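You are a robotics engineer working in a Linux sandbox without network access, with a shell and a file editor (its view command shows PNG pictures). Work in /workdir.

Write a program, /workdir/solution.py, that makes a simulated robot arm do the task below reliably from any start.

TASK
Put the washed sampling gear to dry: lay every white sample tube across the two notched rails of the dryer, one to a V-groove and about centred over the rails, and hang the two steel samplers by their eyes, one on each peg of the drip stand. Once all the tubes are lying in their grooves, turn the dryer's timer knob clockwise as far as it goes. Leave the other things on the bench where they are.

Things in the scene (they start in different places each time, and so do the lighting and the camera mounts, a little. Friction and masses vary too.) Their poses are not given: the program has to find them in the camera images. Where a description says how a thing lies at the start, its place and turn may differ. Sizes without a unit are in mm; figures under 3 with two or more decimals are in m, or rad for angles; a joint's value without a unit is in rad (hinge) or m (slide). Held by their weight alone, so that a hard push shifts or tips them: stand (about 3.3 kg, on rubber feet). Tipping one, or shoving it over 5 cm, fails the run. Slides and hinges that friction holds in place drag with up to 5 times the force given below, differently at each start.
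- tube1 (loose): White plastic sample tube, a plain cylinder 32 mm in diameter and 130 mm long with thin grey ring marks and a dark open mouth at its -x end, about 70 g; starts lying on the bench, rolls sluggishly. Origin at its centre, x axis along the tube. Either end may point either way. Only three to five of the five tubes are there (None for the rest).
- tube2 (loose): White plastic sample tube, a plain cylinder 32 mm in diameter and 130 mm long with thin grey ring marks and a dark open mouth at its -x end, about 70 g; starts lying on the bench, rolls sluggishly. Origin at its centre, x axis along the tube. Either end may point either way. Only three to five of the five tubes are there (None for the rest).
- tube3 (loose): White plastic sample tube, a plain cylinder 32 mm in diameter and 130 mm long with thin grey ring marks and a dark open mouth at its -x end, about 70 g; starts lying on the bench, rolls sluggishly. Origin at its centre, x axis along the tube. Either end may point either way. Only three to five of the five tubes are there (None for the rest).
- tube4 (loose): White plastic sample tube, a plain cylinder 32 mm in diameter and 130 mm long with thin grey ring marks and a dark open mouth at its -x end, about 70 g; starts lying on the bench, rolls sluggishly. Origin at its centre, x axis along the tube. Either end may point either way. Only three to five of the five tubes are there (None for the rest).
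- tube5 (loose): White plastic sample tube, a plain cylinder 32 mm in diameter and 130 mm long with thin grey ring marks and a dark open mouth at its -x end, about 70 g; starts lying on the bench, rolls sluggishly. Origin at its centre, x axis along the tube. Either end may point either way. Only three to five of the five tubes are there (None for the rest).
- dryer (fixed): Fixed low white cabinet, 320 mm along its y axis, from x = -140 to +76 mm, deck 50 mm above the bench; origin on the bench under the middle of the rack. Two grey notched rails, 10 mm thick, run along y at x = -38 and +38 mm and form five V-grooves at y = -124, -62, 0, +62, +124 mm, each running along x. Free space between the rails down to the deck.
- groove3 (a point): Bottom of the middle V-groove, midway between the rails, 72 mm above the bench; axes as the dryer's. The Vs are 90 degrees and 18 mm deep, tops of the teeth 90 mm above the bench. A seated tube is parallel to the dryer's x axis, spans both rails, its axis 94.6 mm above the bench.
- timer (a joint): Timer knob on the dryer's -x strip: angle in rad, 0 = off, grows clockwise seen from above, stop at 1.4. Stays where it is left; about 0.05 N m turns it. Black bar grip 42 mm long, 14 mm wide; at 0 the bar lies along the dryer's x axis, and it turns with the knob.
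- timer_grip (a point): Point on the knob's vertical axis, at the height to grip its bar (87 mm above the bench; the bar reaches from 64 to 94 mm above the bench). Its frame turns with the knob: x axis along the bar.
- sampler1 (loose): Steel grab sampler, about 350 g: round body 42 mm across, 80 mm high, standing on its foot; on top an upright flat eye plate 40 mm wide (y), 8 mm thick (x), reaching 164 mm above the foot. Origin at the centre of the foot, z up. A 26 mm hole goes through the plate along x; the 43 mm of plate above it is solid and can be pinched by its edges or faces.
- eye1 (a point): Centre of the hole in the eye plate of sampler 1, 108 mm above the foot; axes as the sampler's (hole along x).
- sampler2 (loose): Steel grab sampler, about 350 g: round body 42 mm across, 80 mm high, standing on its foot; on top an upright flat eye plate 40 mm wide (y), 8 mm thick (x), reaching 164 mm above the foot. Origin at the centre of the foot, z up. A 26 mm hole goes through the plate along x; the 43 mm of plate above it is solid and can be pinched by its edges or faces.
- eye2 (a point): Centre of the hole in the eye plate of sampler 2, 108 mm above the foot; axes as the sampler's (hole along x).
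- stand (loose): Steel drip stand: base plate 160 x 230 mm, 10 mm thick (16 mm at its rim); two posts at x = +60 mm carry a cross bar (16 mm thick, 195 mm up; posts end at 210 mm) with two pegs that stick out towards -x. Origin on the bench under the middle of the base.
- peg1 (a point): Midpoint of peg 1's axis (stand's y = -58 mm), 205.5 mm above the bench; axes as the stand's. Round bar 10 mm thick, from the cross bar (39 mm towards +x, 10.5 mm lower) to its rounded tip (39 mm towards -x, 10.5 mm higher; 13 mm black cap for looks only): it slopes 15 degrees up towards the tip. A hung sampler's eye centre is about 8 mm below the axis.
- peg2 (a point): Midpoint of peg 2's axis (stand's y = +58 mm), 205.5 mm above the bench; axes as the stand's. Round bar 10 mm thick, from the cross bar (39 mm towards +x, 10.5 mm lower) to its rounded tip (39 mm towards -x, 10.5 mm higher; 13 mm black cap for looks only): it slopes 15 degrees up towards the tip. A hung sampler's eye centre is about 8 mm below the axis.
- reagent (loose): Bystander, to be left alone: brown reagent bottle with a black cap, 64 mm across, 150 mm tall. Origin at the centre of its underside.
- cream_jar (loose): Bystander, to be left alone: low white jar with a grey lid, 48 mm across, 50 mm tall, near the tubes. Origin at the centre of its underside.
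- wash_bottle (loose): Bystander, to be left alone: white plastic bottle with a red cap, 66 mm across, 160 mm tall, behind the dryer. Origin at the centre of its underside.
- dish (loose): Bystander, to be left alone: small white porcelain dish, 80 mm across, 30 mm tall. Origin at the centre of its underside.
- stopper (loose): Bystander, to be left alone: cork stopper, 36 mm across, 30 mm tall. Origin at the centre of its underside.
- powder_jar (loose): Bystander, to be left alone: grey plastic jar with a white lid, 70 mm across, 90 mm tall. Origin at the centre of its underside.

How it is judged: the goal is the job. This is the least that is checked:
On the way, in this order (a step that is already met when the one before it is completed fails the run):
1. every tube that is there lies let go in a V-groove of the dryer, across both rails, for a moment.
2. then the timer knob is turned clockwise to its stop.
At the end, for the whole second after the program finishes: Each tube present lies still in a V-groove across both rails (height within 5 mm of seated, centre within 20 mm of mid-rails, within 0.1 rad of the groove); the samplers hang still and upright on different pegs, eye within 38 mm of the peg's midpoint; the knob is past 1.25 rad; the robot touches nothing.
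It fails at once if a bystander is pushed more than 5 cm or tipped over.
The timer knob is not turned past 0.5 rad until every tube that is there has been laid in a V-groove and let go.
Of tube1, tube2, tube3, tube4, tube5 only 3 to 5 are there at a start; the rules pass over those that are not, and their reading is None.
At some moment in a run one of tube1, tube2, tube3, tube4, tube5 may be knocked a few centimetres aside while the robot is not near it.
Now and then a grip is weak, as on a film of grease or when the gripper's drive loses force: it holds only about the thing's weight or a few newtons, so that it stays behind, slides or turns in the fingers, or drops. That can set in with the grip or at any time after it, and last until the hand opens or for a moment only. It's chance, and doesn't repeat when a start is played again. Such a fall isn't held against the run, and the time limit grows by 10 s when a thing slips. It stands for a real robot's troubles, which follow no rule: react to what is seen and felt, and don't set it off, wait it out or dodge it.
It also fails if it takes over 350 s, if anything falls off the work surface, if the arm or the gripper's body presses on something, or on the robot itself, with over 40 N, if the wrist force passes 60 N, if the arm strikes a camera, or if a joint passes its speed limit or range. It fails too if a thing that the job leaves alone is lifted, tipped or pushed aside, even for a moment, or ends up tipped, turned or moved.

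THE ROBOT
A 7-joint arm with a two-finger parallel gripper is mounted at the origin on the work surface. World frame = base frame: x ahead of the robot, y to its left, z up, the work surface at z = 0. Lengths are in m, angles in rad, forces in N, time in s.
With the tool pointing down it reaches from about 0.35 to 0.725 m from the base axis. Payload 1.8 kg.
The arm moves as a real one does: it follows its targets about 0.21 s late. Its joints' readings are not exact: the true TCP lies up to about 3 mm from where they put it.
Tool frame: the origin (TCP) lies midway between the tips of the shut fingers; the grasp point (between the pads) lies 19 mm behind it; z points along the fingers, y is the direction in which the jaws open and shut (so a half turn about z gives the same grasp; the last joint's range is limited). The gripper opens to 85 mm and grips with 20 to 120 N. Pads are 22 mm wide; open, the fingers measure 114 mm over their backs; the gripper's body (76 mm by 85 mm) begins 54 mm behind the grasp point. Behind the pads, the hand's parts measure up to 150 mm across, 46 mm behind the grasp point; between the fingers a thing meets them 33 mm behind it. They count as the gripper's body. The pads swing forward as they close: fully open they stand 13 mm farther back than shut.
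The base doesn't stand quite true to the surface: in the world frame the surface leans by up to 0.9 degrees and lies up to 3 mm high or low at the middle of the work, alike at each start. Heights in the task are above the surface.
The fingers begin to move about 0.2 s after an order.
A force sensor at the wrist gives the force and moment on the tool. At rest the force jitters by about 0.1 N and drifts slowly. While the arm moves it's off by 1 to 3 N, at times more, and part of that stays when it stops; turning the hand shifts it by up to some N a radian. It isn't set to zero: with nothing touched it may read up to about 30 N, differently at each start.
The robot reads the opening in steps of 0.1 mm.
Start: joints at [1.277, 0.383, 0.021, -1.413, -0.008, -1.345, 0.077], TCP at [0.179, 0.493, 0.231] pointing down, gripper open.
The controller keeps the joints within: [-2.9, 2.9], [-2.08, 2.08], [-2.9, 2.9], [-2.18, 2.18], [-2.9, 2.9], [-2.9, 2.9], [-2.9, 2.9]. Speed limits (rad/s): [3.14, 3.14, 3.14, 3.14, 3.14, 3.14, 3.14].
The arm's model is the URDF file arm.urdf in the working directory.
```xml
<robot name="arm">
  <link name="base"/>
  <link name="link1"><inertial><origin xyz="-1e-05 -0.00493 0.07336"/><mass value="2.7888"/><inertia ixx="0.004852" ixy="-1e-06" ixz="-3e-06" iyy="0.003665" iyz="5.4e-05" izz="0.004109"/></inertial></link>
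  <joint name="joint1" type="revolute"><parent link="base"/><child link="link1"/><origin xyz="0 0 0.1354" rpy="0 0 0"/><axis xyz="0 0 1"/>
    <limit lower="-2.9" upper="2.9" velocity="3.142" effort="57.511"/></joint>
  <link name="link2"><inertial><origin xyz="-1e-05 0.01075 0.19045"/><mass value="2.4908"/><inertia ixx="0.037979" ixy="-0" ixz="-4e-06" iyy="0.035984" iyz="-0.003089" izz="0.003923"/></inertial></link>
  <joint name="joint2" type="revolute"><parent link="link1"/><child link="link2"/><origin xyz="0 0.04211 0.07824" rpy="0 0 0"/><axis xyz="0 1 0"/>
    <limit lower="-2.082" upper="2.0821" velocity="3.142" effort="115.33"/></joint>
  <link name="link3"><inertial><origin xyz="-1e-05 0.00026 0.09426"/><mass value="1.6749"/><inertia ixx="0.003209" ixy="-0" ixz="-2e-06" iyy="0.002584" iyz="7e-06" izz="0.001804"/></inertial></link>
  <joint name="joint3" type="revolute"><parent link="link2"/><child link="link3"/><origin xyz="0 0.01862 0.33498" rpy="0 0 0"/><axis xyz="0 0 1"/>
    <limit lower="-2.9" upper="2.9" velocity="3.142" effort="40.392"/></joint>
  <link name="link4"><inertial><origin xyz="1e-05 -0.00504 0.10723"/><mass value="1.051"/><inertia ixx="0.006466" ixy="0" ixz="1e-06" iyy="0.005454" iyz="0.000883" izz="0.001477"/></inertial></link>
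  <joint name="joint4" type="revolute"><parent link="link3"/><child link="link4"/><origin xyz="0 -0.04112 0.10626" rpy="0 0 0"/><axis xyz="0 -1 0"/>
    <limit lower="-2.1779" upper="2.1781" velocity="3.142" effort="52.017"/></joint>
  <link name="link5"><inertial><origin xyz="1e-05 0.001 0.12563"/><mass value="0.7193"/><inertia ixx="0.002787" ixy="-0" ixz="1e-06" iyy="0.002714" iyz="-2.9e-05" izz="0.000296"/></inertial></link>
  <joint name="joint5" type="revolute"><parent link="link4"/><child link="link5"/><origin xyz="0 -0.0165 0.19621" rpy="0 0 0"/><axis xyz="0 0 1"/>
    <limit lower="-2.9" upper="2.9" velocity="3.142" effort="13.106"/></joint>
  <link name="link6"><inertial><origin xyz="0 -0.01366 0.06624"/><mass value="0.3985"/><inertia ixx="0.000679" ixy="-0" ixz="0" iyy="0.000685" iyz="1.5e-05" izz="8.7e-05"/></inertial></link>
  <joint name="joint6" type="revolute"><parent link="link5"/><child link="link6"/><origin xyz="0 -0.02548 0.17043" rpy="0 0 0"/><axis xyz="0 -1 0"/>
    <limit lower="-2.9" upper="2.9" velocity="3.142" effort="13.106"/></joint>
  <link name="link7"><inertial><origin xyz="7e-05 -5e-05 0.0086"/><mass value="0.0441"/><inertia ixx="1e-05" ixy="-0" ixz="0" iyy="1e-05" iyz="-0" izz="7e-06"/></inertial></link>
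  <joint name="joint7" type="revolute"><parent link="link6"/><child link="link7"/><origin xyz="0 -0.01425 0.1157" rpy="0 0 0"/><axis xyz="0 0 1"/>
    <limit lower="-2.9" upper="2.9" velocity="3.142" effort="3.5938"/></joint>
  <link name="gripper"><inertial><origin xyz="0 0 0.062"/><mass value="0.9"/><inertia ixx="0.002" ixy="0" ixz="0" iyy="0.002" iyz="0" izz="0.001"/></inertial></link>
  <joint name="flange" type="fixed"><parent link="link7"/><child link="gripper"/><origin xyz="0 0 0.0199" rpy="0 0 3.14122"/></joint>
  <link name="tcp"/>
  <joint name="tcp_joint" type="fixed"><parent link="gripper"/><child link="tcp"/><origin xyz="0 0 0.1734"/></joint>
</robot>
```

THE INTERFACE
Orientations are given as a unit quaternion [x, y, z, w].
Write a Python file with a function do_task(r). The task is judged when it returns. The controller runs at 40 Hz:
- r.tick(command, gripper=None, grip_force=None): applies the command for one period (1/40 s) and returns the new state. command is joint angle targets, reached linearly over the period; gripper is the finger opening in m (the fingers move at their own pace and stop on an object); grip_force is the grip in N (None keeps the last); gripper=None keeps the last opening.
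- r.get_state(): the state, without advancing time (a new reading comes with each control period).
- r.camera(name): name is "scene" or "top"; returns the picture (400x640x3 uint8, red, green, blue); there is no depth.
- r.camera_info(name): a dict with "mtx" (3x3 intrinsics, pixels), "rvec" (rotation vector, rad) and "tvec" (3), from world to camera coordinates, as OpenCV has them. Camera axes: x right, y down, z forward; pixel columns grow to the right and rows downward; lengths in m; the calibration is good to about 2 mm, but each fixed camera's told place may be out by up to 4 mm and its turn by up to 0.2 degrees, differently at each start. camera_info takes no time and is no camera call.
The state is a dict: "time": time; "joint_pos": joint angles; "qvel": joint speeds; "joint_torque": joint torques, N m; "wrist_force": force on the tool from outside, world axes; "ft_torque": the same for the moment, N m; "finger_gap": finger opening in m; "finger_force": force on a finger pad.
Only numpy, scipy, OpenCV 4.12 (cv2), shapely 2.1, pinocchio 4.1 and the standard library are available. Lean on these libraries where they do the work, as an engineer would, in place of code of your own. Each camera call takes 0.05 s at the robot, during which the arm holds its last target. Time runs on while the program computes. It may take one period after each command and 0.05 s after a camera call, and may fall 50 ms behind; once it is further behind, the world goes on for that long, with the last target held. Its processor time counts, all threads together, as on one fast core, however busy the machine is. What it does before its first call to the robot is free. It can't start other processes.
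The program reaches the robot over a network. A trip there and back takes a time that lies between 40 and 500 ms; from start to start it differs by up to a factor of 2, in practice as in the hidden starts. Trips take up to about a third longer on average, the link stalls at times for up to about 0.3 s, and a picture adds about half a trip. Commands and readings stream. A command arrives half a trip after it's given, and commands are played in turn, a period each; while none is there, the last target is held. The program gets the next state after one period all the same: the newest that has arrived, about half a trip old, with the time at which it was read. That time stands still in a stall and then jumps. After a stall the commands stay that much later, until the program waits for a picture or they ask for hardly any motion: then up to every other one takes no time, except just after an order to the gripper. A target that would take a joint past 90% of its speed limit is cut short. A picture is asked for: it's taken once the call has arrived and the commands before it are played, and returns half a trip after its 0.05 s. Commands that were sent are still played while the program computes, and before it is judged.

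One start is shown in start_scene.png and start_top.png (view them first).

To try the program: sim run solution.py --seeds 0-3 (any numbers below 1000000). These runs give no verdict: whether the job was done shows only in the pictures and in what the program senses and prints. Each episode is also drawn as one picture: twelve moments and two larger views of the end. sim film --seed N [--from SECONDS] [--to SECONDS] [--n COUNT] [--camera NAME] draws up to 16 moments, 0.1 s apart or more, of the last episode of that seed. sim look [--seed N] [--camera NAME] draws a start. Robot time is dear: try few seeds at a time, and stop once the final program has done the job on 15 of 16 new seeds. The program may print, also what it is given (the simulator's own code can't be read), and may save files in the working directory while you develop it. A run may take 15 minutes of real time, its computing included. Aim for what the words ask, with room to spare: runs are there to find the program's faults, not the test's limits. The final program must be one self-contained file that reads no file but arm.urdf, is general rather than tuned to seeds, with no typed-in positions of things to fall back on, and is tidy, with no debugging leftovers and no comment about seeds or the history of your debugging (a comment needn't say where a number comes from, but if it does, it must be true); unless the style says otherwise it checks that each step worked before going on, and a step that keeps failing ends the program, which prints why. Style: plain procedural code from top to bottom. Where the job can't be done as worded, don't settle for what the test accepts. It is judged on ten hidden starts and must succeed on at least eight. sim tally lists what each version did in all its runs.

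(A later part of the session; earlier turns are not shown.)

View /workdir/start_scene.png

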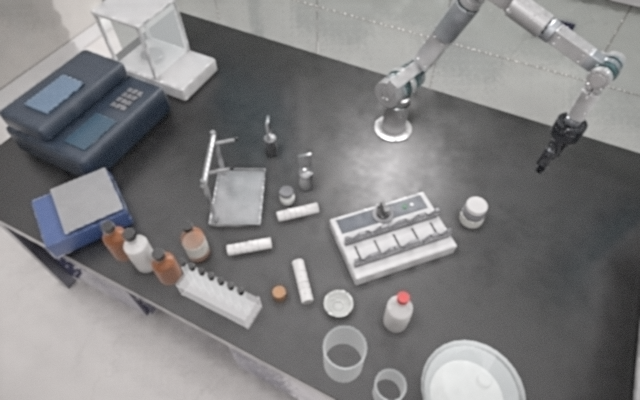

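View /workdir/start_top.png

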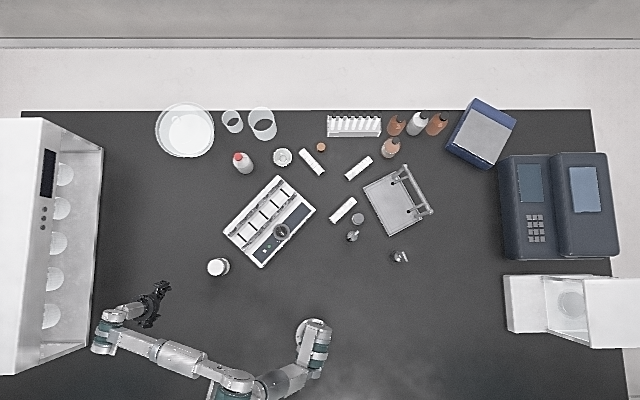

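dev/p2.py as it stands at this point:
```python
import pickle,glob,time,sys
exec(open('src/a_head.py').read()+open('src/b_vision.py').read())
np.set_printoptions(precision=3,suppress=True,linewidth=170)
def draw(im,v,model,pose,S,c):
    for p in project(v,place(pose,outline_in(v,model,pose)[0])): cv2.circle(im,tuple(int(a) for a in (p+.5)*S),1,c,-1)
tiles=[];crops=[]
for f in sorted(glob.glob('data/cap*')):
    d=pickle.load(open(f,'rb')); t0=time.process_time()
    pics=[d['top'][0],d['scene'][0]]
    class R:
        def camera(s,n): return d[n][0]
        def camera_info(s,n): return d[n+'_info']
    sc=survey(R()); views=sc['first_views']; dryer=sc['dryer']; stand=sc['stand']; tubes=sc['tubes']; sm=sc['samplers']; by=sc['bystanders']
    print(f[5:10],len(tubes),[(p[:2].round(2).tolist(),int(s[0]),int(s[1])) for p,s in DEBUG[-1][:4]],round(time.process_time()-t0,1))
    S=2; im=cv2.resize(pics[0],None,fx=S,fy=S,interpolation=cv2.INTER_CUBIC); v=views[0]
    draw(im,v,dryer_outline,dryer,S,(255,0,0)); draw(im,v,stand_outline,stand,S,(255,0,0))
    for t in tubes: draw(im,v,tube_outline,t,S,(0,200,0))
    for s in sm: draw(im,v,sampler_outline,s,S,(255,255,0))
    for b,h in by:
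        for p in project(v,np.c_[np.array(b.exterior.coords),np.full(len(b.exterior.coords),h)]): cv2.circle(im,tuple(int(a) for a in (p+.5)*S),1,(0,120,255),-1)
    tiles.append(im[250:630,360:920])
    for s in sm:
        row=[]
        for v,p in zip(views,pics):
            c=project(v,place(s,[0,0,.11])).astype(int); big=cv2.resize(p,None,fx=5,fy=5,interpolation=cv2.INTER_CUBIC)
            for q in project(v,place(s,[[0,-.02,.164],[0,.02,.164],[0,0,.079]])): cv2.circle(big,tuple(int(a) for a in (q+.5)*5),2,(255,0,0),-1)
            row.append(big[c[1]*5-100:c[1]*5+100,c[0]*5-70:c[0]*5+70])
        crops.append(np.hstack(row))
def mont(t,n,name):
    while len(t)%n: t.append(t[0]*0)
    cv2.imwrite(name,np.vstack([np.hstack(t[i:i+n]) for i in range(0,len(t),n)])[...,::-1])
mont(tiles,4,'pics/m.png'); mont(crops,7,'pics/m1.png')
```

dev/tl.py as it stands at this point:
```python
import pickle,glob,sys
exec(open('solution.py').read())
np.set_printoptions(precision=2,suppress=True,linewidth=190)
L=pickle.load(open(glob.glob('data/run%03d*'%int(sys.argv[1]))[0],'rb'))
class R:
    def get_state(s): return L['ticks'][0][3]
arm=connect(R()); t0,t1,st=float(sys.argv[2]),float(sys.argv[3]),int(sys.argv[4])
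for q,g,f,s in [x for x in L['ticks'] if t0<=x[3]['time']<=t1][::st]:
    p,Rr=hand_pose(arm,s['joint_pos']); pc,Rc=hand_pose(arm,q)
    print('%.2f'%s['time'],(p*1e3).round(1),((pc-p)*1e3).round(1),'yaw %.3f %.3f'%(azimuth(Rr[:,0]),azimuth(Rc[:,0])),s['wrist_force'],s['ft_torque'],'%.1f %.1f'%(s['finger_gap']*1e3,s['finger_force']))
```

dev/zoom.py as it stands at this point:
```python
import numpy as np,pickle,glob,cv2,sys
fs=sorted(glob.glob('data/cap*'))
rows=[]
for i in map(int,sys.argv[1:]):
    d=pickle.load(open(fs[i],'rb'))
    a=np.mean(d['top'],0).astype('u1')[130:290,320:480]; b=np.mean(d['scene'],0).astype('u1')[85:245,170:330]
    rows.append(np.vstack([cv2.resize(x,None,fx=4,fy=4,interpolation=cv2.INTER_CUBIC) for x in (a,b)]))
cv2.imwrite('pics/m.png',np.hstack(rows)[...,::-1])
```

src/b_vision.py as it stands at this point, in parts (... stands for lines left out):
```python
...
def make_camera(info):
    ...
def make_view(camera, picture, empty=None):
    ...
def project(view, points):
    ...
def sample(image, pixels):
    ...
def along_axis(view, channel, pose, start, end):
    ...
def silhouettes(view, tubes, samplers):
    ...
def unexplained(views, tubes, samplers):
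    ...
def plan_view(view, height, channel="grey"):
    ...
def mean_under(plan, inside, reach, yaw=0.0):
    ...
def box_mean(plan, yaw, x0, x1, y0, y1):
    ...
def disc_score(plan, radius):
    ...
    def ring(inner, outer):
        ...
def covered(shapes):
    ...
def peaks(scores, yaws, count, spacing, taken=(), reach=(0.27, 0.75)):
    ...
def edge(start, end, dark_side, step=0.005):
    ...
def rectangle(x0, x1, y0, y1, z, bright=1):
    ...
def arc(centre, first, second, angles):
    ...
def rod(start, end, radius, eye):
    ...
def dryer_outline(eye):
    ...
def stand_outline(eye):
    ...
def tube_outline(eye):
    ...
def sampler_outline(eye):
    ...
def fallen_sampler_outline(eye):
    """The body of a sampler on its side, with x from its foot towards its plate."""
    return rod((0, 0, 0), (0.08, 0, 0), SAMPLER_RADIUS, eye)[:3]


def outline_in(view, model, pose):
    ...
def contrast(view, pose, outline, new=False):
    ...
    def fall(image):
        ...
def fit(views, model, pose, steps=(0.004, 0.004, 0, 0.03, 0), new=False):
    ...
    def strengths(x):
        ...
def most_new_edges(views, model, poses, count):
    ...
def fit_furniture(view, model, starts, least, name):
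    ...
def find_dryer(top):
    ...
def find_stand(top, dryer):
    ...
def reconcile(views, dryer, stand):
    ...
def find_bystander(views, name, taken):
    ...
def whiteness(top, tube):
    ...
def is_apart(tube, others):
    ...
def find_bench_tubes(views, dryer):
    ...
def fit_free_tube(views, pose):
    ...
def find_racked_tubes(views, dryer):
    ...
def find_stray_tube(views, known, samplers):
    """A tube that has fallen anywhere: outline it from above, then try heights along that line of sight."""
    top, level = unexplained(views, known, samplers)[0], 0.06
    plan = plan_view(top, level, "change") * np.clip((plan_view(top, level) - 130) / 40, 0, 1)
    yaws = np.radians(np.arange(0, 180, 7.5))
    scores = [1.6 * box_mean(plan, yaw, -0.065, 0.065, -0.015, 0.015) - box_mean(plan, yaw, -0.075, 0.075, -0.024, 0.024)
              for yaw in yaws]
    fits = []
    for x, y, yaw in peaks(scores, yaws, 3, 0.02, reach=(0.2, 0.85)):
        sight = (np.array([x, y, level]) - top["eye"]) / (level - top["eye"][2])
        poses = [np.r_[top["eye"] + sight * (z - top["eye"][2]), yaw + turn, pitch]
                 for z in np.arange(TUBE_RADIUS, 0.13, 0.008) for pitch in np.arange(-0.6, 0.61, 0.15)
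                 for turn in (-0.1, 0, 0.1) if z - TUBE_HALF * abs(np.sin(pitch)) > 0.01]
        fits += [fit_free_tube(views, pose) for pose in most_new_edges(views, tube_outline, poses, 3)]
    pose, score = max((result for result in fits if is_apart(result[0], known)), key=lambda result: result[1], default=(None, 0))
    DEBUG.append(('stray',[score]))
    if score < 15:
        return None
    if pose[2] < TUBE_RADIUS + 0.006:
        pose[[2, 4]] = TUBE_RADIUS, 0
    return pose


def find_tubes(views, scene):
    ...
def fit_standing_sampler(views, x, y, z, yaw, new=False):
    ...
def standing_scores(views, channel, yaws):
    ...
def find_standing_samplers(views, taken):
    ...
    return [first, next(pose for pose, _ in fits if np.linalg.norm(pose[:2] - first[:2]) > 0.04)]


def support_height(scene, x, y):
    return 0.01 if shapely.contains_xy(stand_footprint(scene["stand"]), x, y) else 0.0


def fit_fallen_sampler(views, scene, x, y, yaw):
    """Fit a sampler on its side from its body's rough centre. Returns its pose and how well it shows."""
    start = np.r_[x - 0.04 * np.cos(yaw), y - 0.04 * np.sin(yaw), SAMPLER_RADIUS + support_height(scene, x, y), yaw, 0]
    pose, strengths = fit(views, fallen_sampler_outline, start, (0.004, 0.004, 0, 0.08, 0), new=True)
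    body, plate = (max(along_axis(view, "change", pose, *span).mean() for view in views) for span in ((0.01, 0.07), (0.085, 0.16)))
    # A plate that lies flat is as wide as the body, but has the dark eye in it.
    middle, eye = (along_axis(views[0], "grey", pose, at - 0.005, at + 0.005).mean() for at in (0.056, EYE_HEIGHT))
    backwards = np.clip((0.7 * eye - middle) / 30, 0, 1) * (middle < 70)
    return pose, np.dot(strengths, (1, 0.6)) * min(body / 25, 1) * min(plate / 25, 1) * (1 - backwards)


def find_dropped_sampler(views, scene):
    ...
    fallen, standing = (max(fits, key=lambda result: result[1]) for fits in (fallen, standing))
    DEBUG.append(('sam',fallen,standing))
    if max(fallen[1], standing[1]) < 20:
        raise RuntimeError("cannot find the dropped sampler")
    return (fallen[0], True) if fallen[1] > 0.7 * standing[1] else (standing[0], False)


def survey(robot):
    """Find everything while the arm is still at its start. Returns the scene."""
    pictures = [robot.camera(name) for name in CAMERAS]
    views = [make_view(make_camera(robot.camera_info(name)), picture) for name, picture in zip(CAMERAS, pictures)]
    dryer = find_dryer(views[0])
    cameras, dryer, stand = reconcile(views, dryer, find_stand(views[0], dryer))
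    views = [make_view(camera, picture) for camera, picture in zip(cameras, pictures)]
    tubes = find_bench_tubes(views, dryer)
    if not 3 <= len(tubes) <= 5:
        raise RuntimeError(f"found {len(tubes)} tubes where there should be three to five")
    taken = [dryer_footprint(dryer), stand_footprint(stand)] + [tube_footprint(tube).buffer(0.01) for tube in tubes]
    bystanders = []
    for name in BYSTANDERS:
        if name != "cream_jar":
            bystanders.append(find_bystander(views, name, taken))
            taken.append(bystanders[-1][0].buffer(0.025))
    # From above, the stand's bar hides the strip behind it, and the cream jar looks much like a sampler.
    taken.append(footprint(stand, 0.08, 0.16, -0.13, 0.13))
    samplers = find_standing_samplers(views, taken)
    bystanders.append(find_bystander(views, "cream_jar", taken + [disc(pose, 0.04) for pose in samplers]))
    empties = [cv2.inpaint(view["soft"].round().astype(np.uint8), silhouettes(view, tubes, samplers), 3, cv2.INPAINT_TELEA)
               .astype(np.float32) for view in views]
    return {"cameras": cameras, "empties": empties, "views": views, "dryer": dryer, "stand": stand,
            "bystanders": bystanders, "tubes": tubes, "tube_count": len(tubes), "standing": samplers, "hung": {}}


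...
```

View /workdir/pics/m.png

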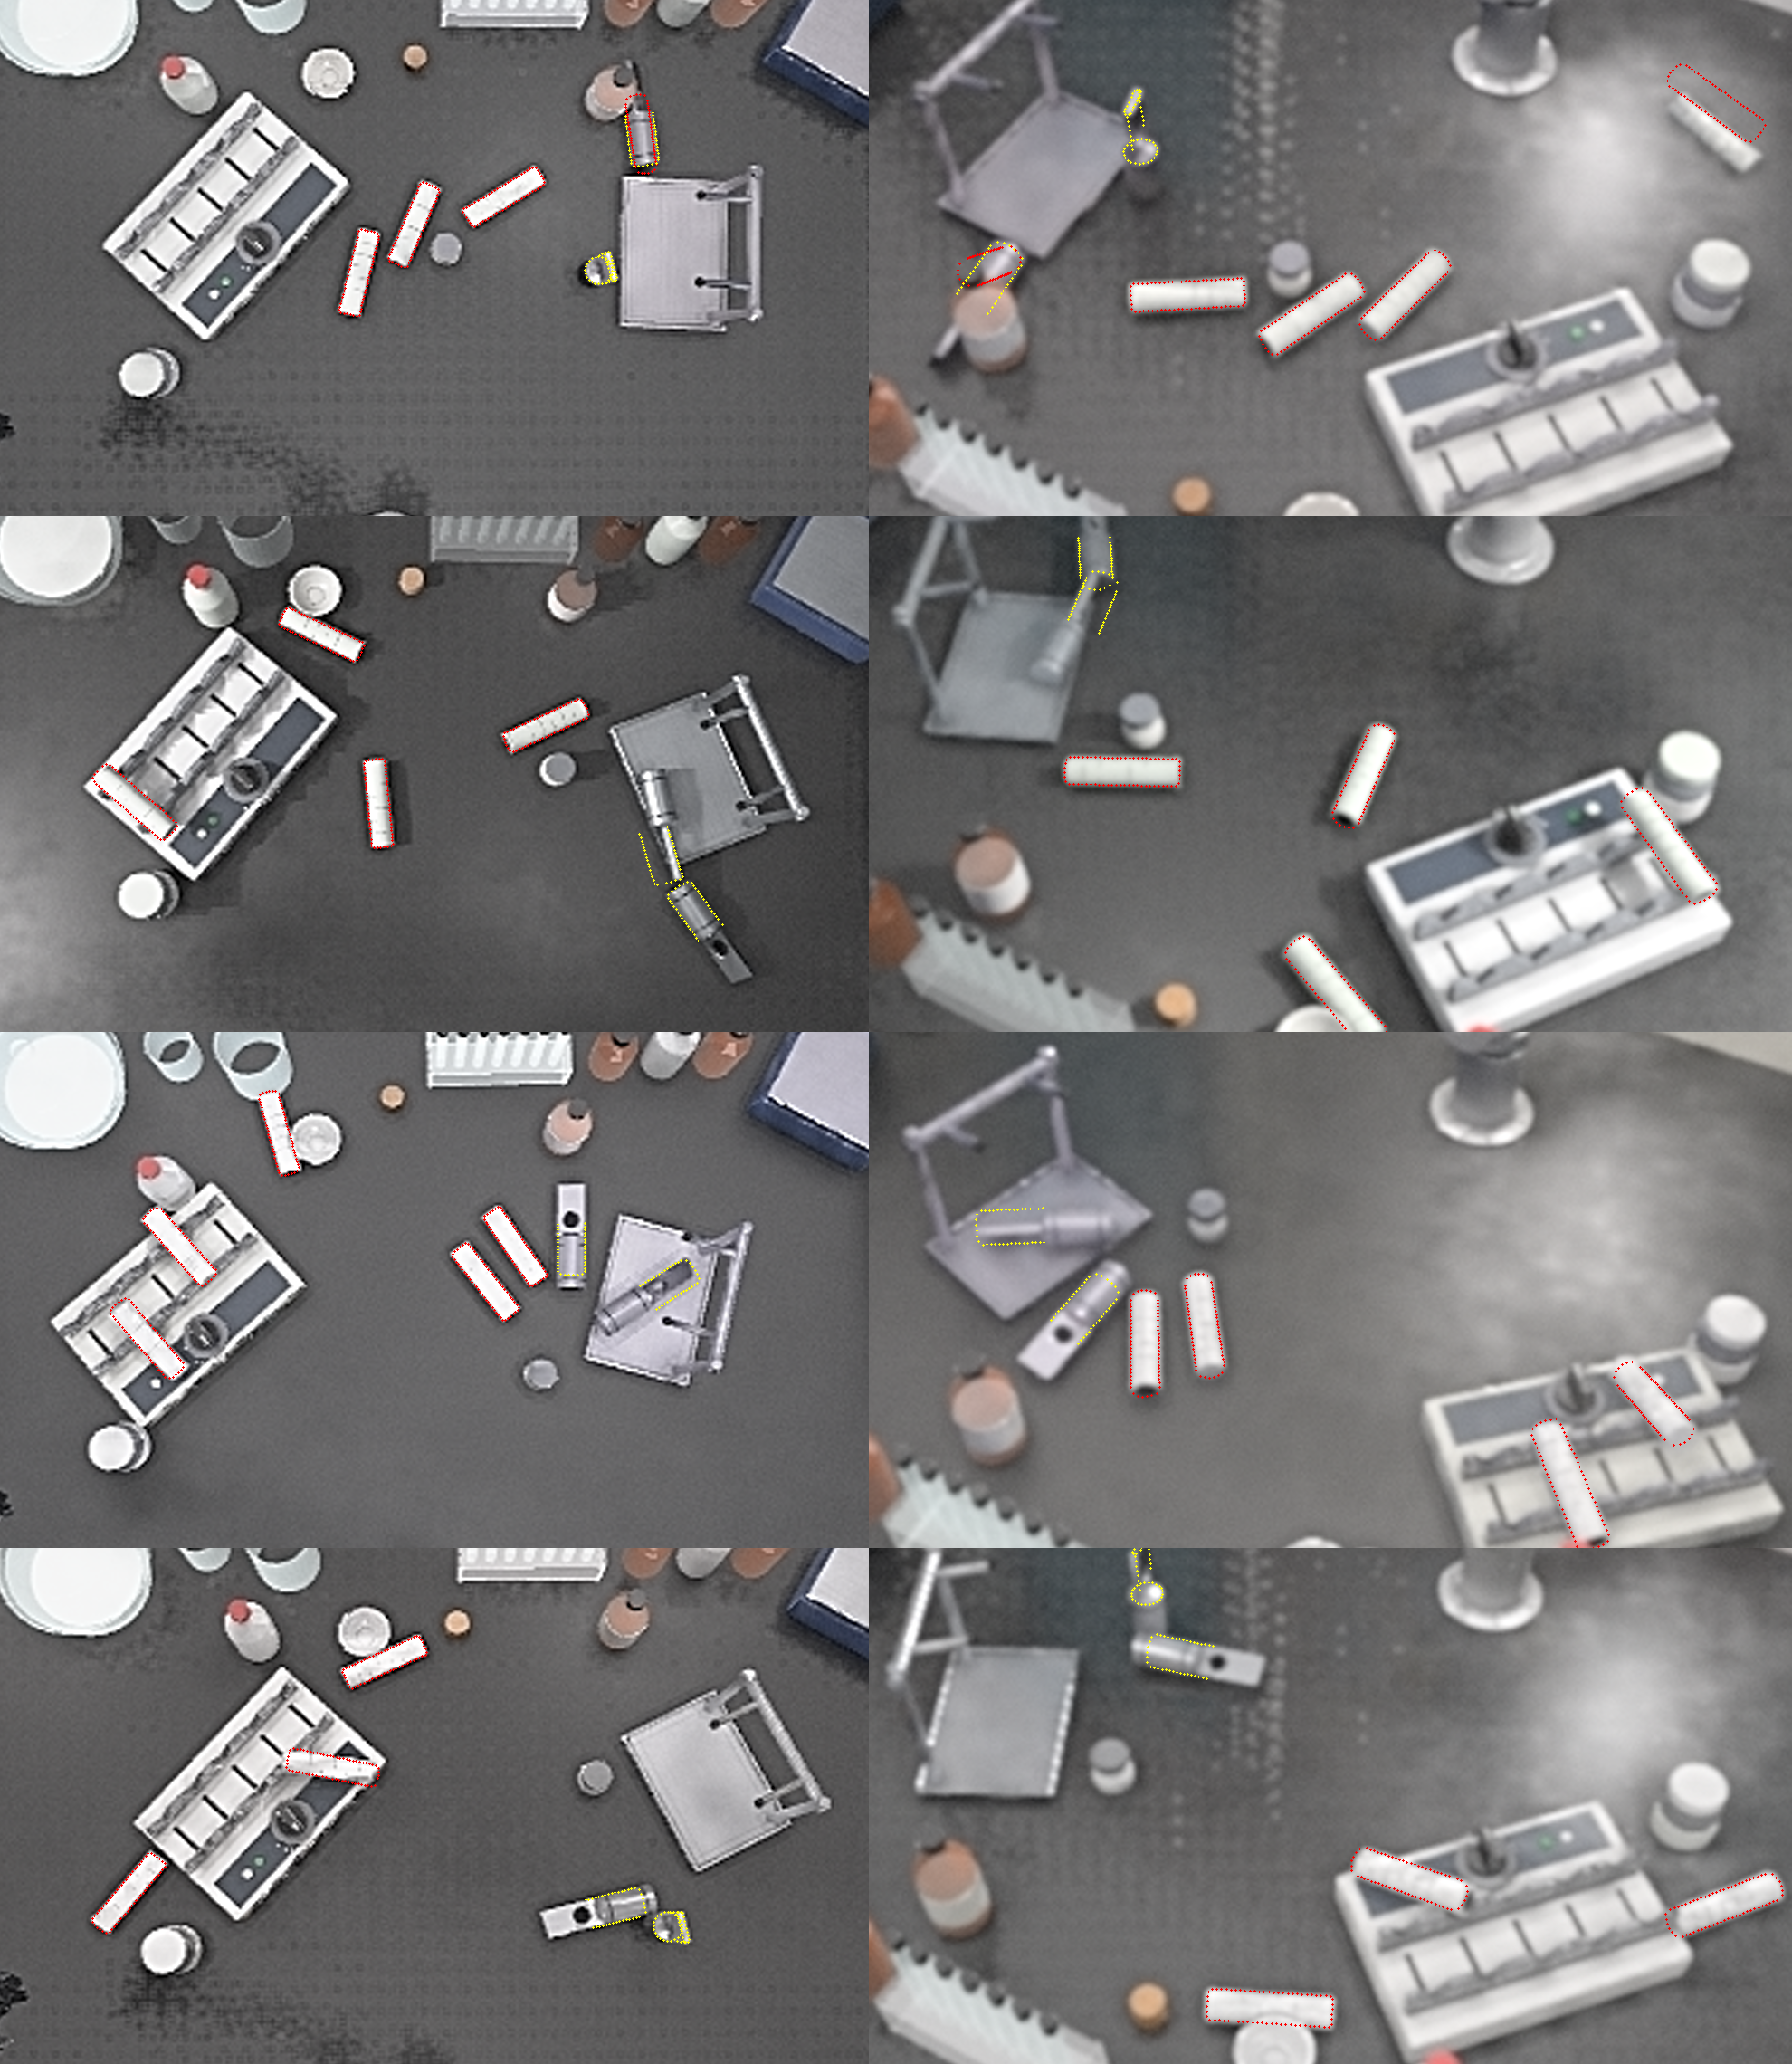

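```bash
cd /workdir; cat > dev/p4.py <<'E'
import pickle,glob
exec(open('src/a_head.py').read()+open('src/b_vision.py').read())
C=[(1,(0.603,-0.39,0.021,6.39,0)),(2,(0.317,-0.441,0.021,3.76,0)),(2,(0.327+.164*np.cos(.271),-0.423+.164*np.sin(.271)-.012,0.033,6.554+np.pi,0)),(3,(0.498,-0.282,0.021,6.232,0)),(3,(0.508+.164*np.cos(2.107),-0.463+.164*np.sin(2.107),0.031,2.107+np.pi,0)),(4,(0.326,-0.346,0.021,1.809,0))]
rows=[]
for n,pose in C:
    L=pickle.load(open(glob.glob('data/run%03d*'%n)[0],'rb')); P=L['pics']
    class R:
        def camera(s,n): return P[n=='scene'][2]
        def camera_info(s,n): return L['info'][n]
    sc=survey(R()); row=[]
    for c,p,e in zip(sc['cameras'],P[6:8],sc['empties']):
        v=make_view(c,p[2],e); X,Y=np.meshgrid(np.arange(-.03,.19,.0005),np.arange(-.04,.04,.0005))
        px=project(v,place(np.array(pose),np.dstack([X,Y,0*X])))
        for im in (sample(v['grey'],px),128+1.5*sample(v['soft']-e,px)):
            im=im.clip(0,255); im[:8,20::40]=255; row.append(im)
    rows.append(np.hstack(row))
cv2.imwrite('pics/m.png',np.vstack(rows).astype('u1'))
E
OMP_NUM_THREADS=1 python3 dev/p4.py
```

View /workdir/pics/m.png

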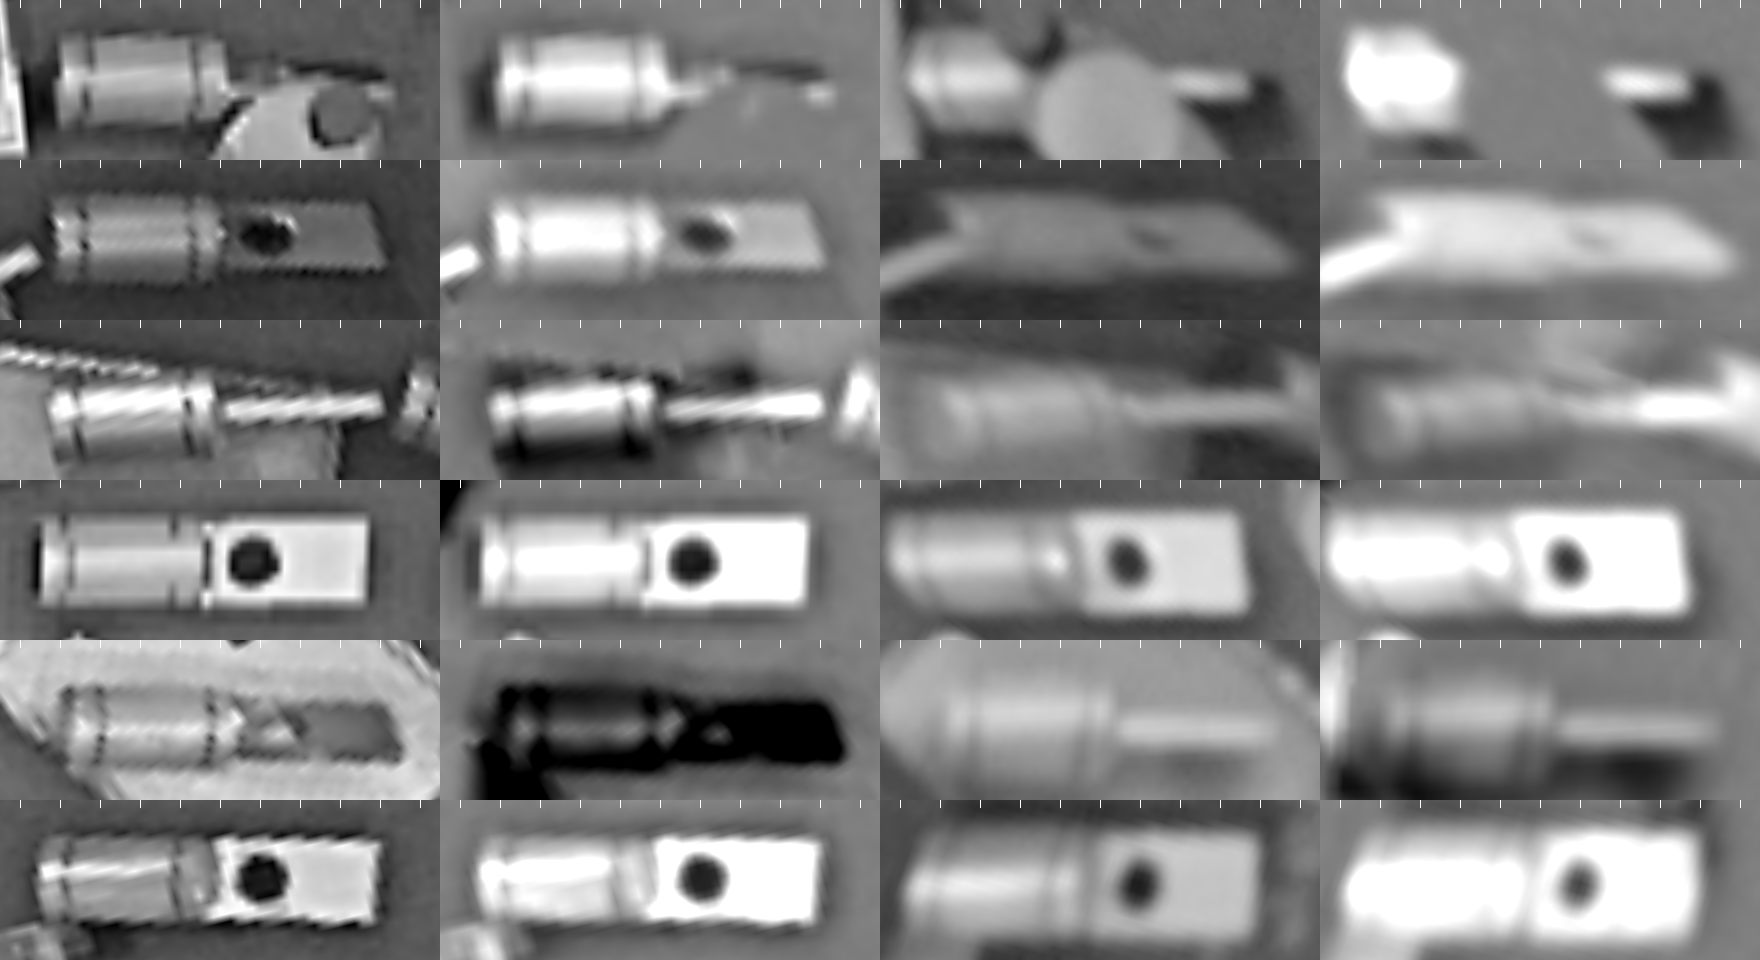

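```bash
cd /workdir; python3 - <<'E'
s=open('src/b_vision.py').read()
i=s.index("def fit_fallen_sampler"); j=s.index("def survey")
s=s[:i]+'''def find_fallen_sampler(views, scene, taken, reach):
    """A sampler on its side: two dark rings round its body and something new where its plate lies."""
    top = views[0]
    lines = cv2.morphologyEx(top["grey"], cv2.MORPH_BLACKHAT, np.ones((3, 3)))
    near_change = cv2.dilate(top["change"], np.ones((5, 5))) / 40
    dark = plan_view({**top, "lines": np.minimum(lines, 50) * near_change}, 0.035, "lines")
    change = plan_view(top, 0.03, "change")
    yaws = np.radians(np.arange(0, 360, 7.5))
    scores = []
    for yaw in yaws:
        rings = np.minimum(*(box_mean(dark, yaw, x - 0.004, x + 0.004, -0.018, 0.018) for x in (-0.025, 0.028)))
        rings -= box_mean(dark, yaw, -0.017, 0.02, -0.015, 0.015)
        body = box_mean(change, yaw, -0.04, 0.04, -0.02, 0.02)
        plate = box_mean(change, yaw, 0.07, 0.122, -0.005, 0.005) - box_mean(change, yaw, -0.122, -0.05, -0.005, 0.005)
        scores.append(2 * rings + 0.7 * body + 0.4 * plate)
    x, y, yaw = peaks(scores, yaws, 1, 0, taken, reach)[0]
    start = np.r_[x - 0.04 * np.cos(yaw), y - 0.04 * np.sin(yaw), SAMPLER_RADIUS + support_height(scene, x, y), yaw, 0]
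    pose = fit(views, fallen_sampler_outline, start, (0.002, 0.002, 0, 0.05, 0), new=True)[0]
    # The outline has only the body's sides, so the place along them stays as the rings gave it.
    pose[:3] = place(pose, (unplace(pose, start[:3])[0], 0, 0))
    return pose, np.max(scores, axis=0)[np.all(GRID == (x, y), axis=2)][0]


def find_dropped_sampler(views, scene):
    """The sampler that is not accounted for. Returns its pose and whether it has fallen over."""
    views = unexplained(views, scene["tubes"], scene["standing"] + list(scene["hung"].values()))
    taken, reach = [dryer_footprint(scene["dryer"])], (0.25, 0.82)
    fallen, fallen_score = find_fallen_sampler(views, scene, taken, reach)
    yaws = np.radians(np.arange(0, 180, 15))
    starts = peaks(standing_scores(views, "change", yaws), yaws, 5, 0.012, taken, reach)
    standing, standing_score = max((fit_standing_sampler(views, x, y, support_height(scene, x, y), yaw, new=True)
                                    for x, y, yaw in starts), key=lambda result: result[1])
    DEBUG.append(('sam',fallen,fallen_score,standing,standing_score))
    if max(fallen_score, standing_score) < 22:
        raise RuntimeError("cannot find the dropped sampler")
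    return (fallen, True) if fallen_score > standing_score else (standing, False)


'''+s[j:]
s=s.replace("SAMPLER_RADIUS, eye)[:3]","SAMPLER_RADIUS, eye)[:2]")
s=s.replace("""    if score < 15:
        return None""","""    if score < 15 or abs(pose[4]) > 0.8:
        return None""")
open('src/b_vision.py','w').write(s)
E
OMP_NUM_THREADS=1 python3 dev/p3.py 1 2 3 4 | grep -E "sam|run"
```

View /workdir/pics/m.png

```text
== run 1 5
    ('sam', array([0.16 , 0.678, 0.021, 3.283, 0.   ]), 47.732903, array([ 0.431, -0.306,  0.   ,  1.821,  0.   ]), 69.44072799682617) 4.1
    ('sam', array([ 0.6  , -0.39 ,  0.021,  0.1  ,  0.   ]), 76.5513, array([ 0.633, -0.362,  0.   ,  1.755,  0.   ]), 29.754649543762206) 3.9
== run 2 4
    ('sam', array([ 0.32 , -0.438,  0.021,  3.769,  0.   ]), 65.925766, array([ 0.298, -0.425,  0.   ,  2.405,  0.   ]), 37.46975402832031) 3.7
    ('sam', array([ 0.496, -0.408,  0.031,  3.338,  0.   ]), 71.881996, array([ 0.385, -0.387,  0.   ,  2.191,  0.   ]), 38.32088737487793) 3.8
== run 3 5
    ('sam', array([ 0.429, -0.324,  0.031,  5.271,  0.   ]), 74.735985, array([ 0.555, -0.247,  0.   ,  1.532,  0.   ]), 43.888380432128905) 3.7
    ('sam', array([ 0.664, -0.29 ,  0.021,  3.088,  0.   ]), 74.7496, array([ 0.582, -0.269,  0.   ,  0.538,  0.   ]), 51.16413764953613) 3.6
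== run 4 3
    ('sam', array([ 0.282, -0.174,  0.021,  4.973,  0.   ]), 69.18942, array([ 0.316, -0.309,  0.   ,  0.919,  0.   ]), 45.58812847137451) 3.6
    ('sam', array([-0.   ,  0.659,  0.021,  0.107,  0.   ]), 45.886303, array([ 0.287, -0.359,  0.   ,  1.781,  0.   ]), 72.75805969238282) 3.5
```

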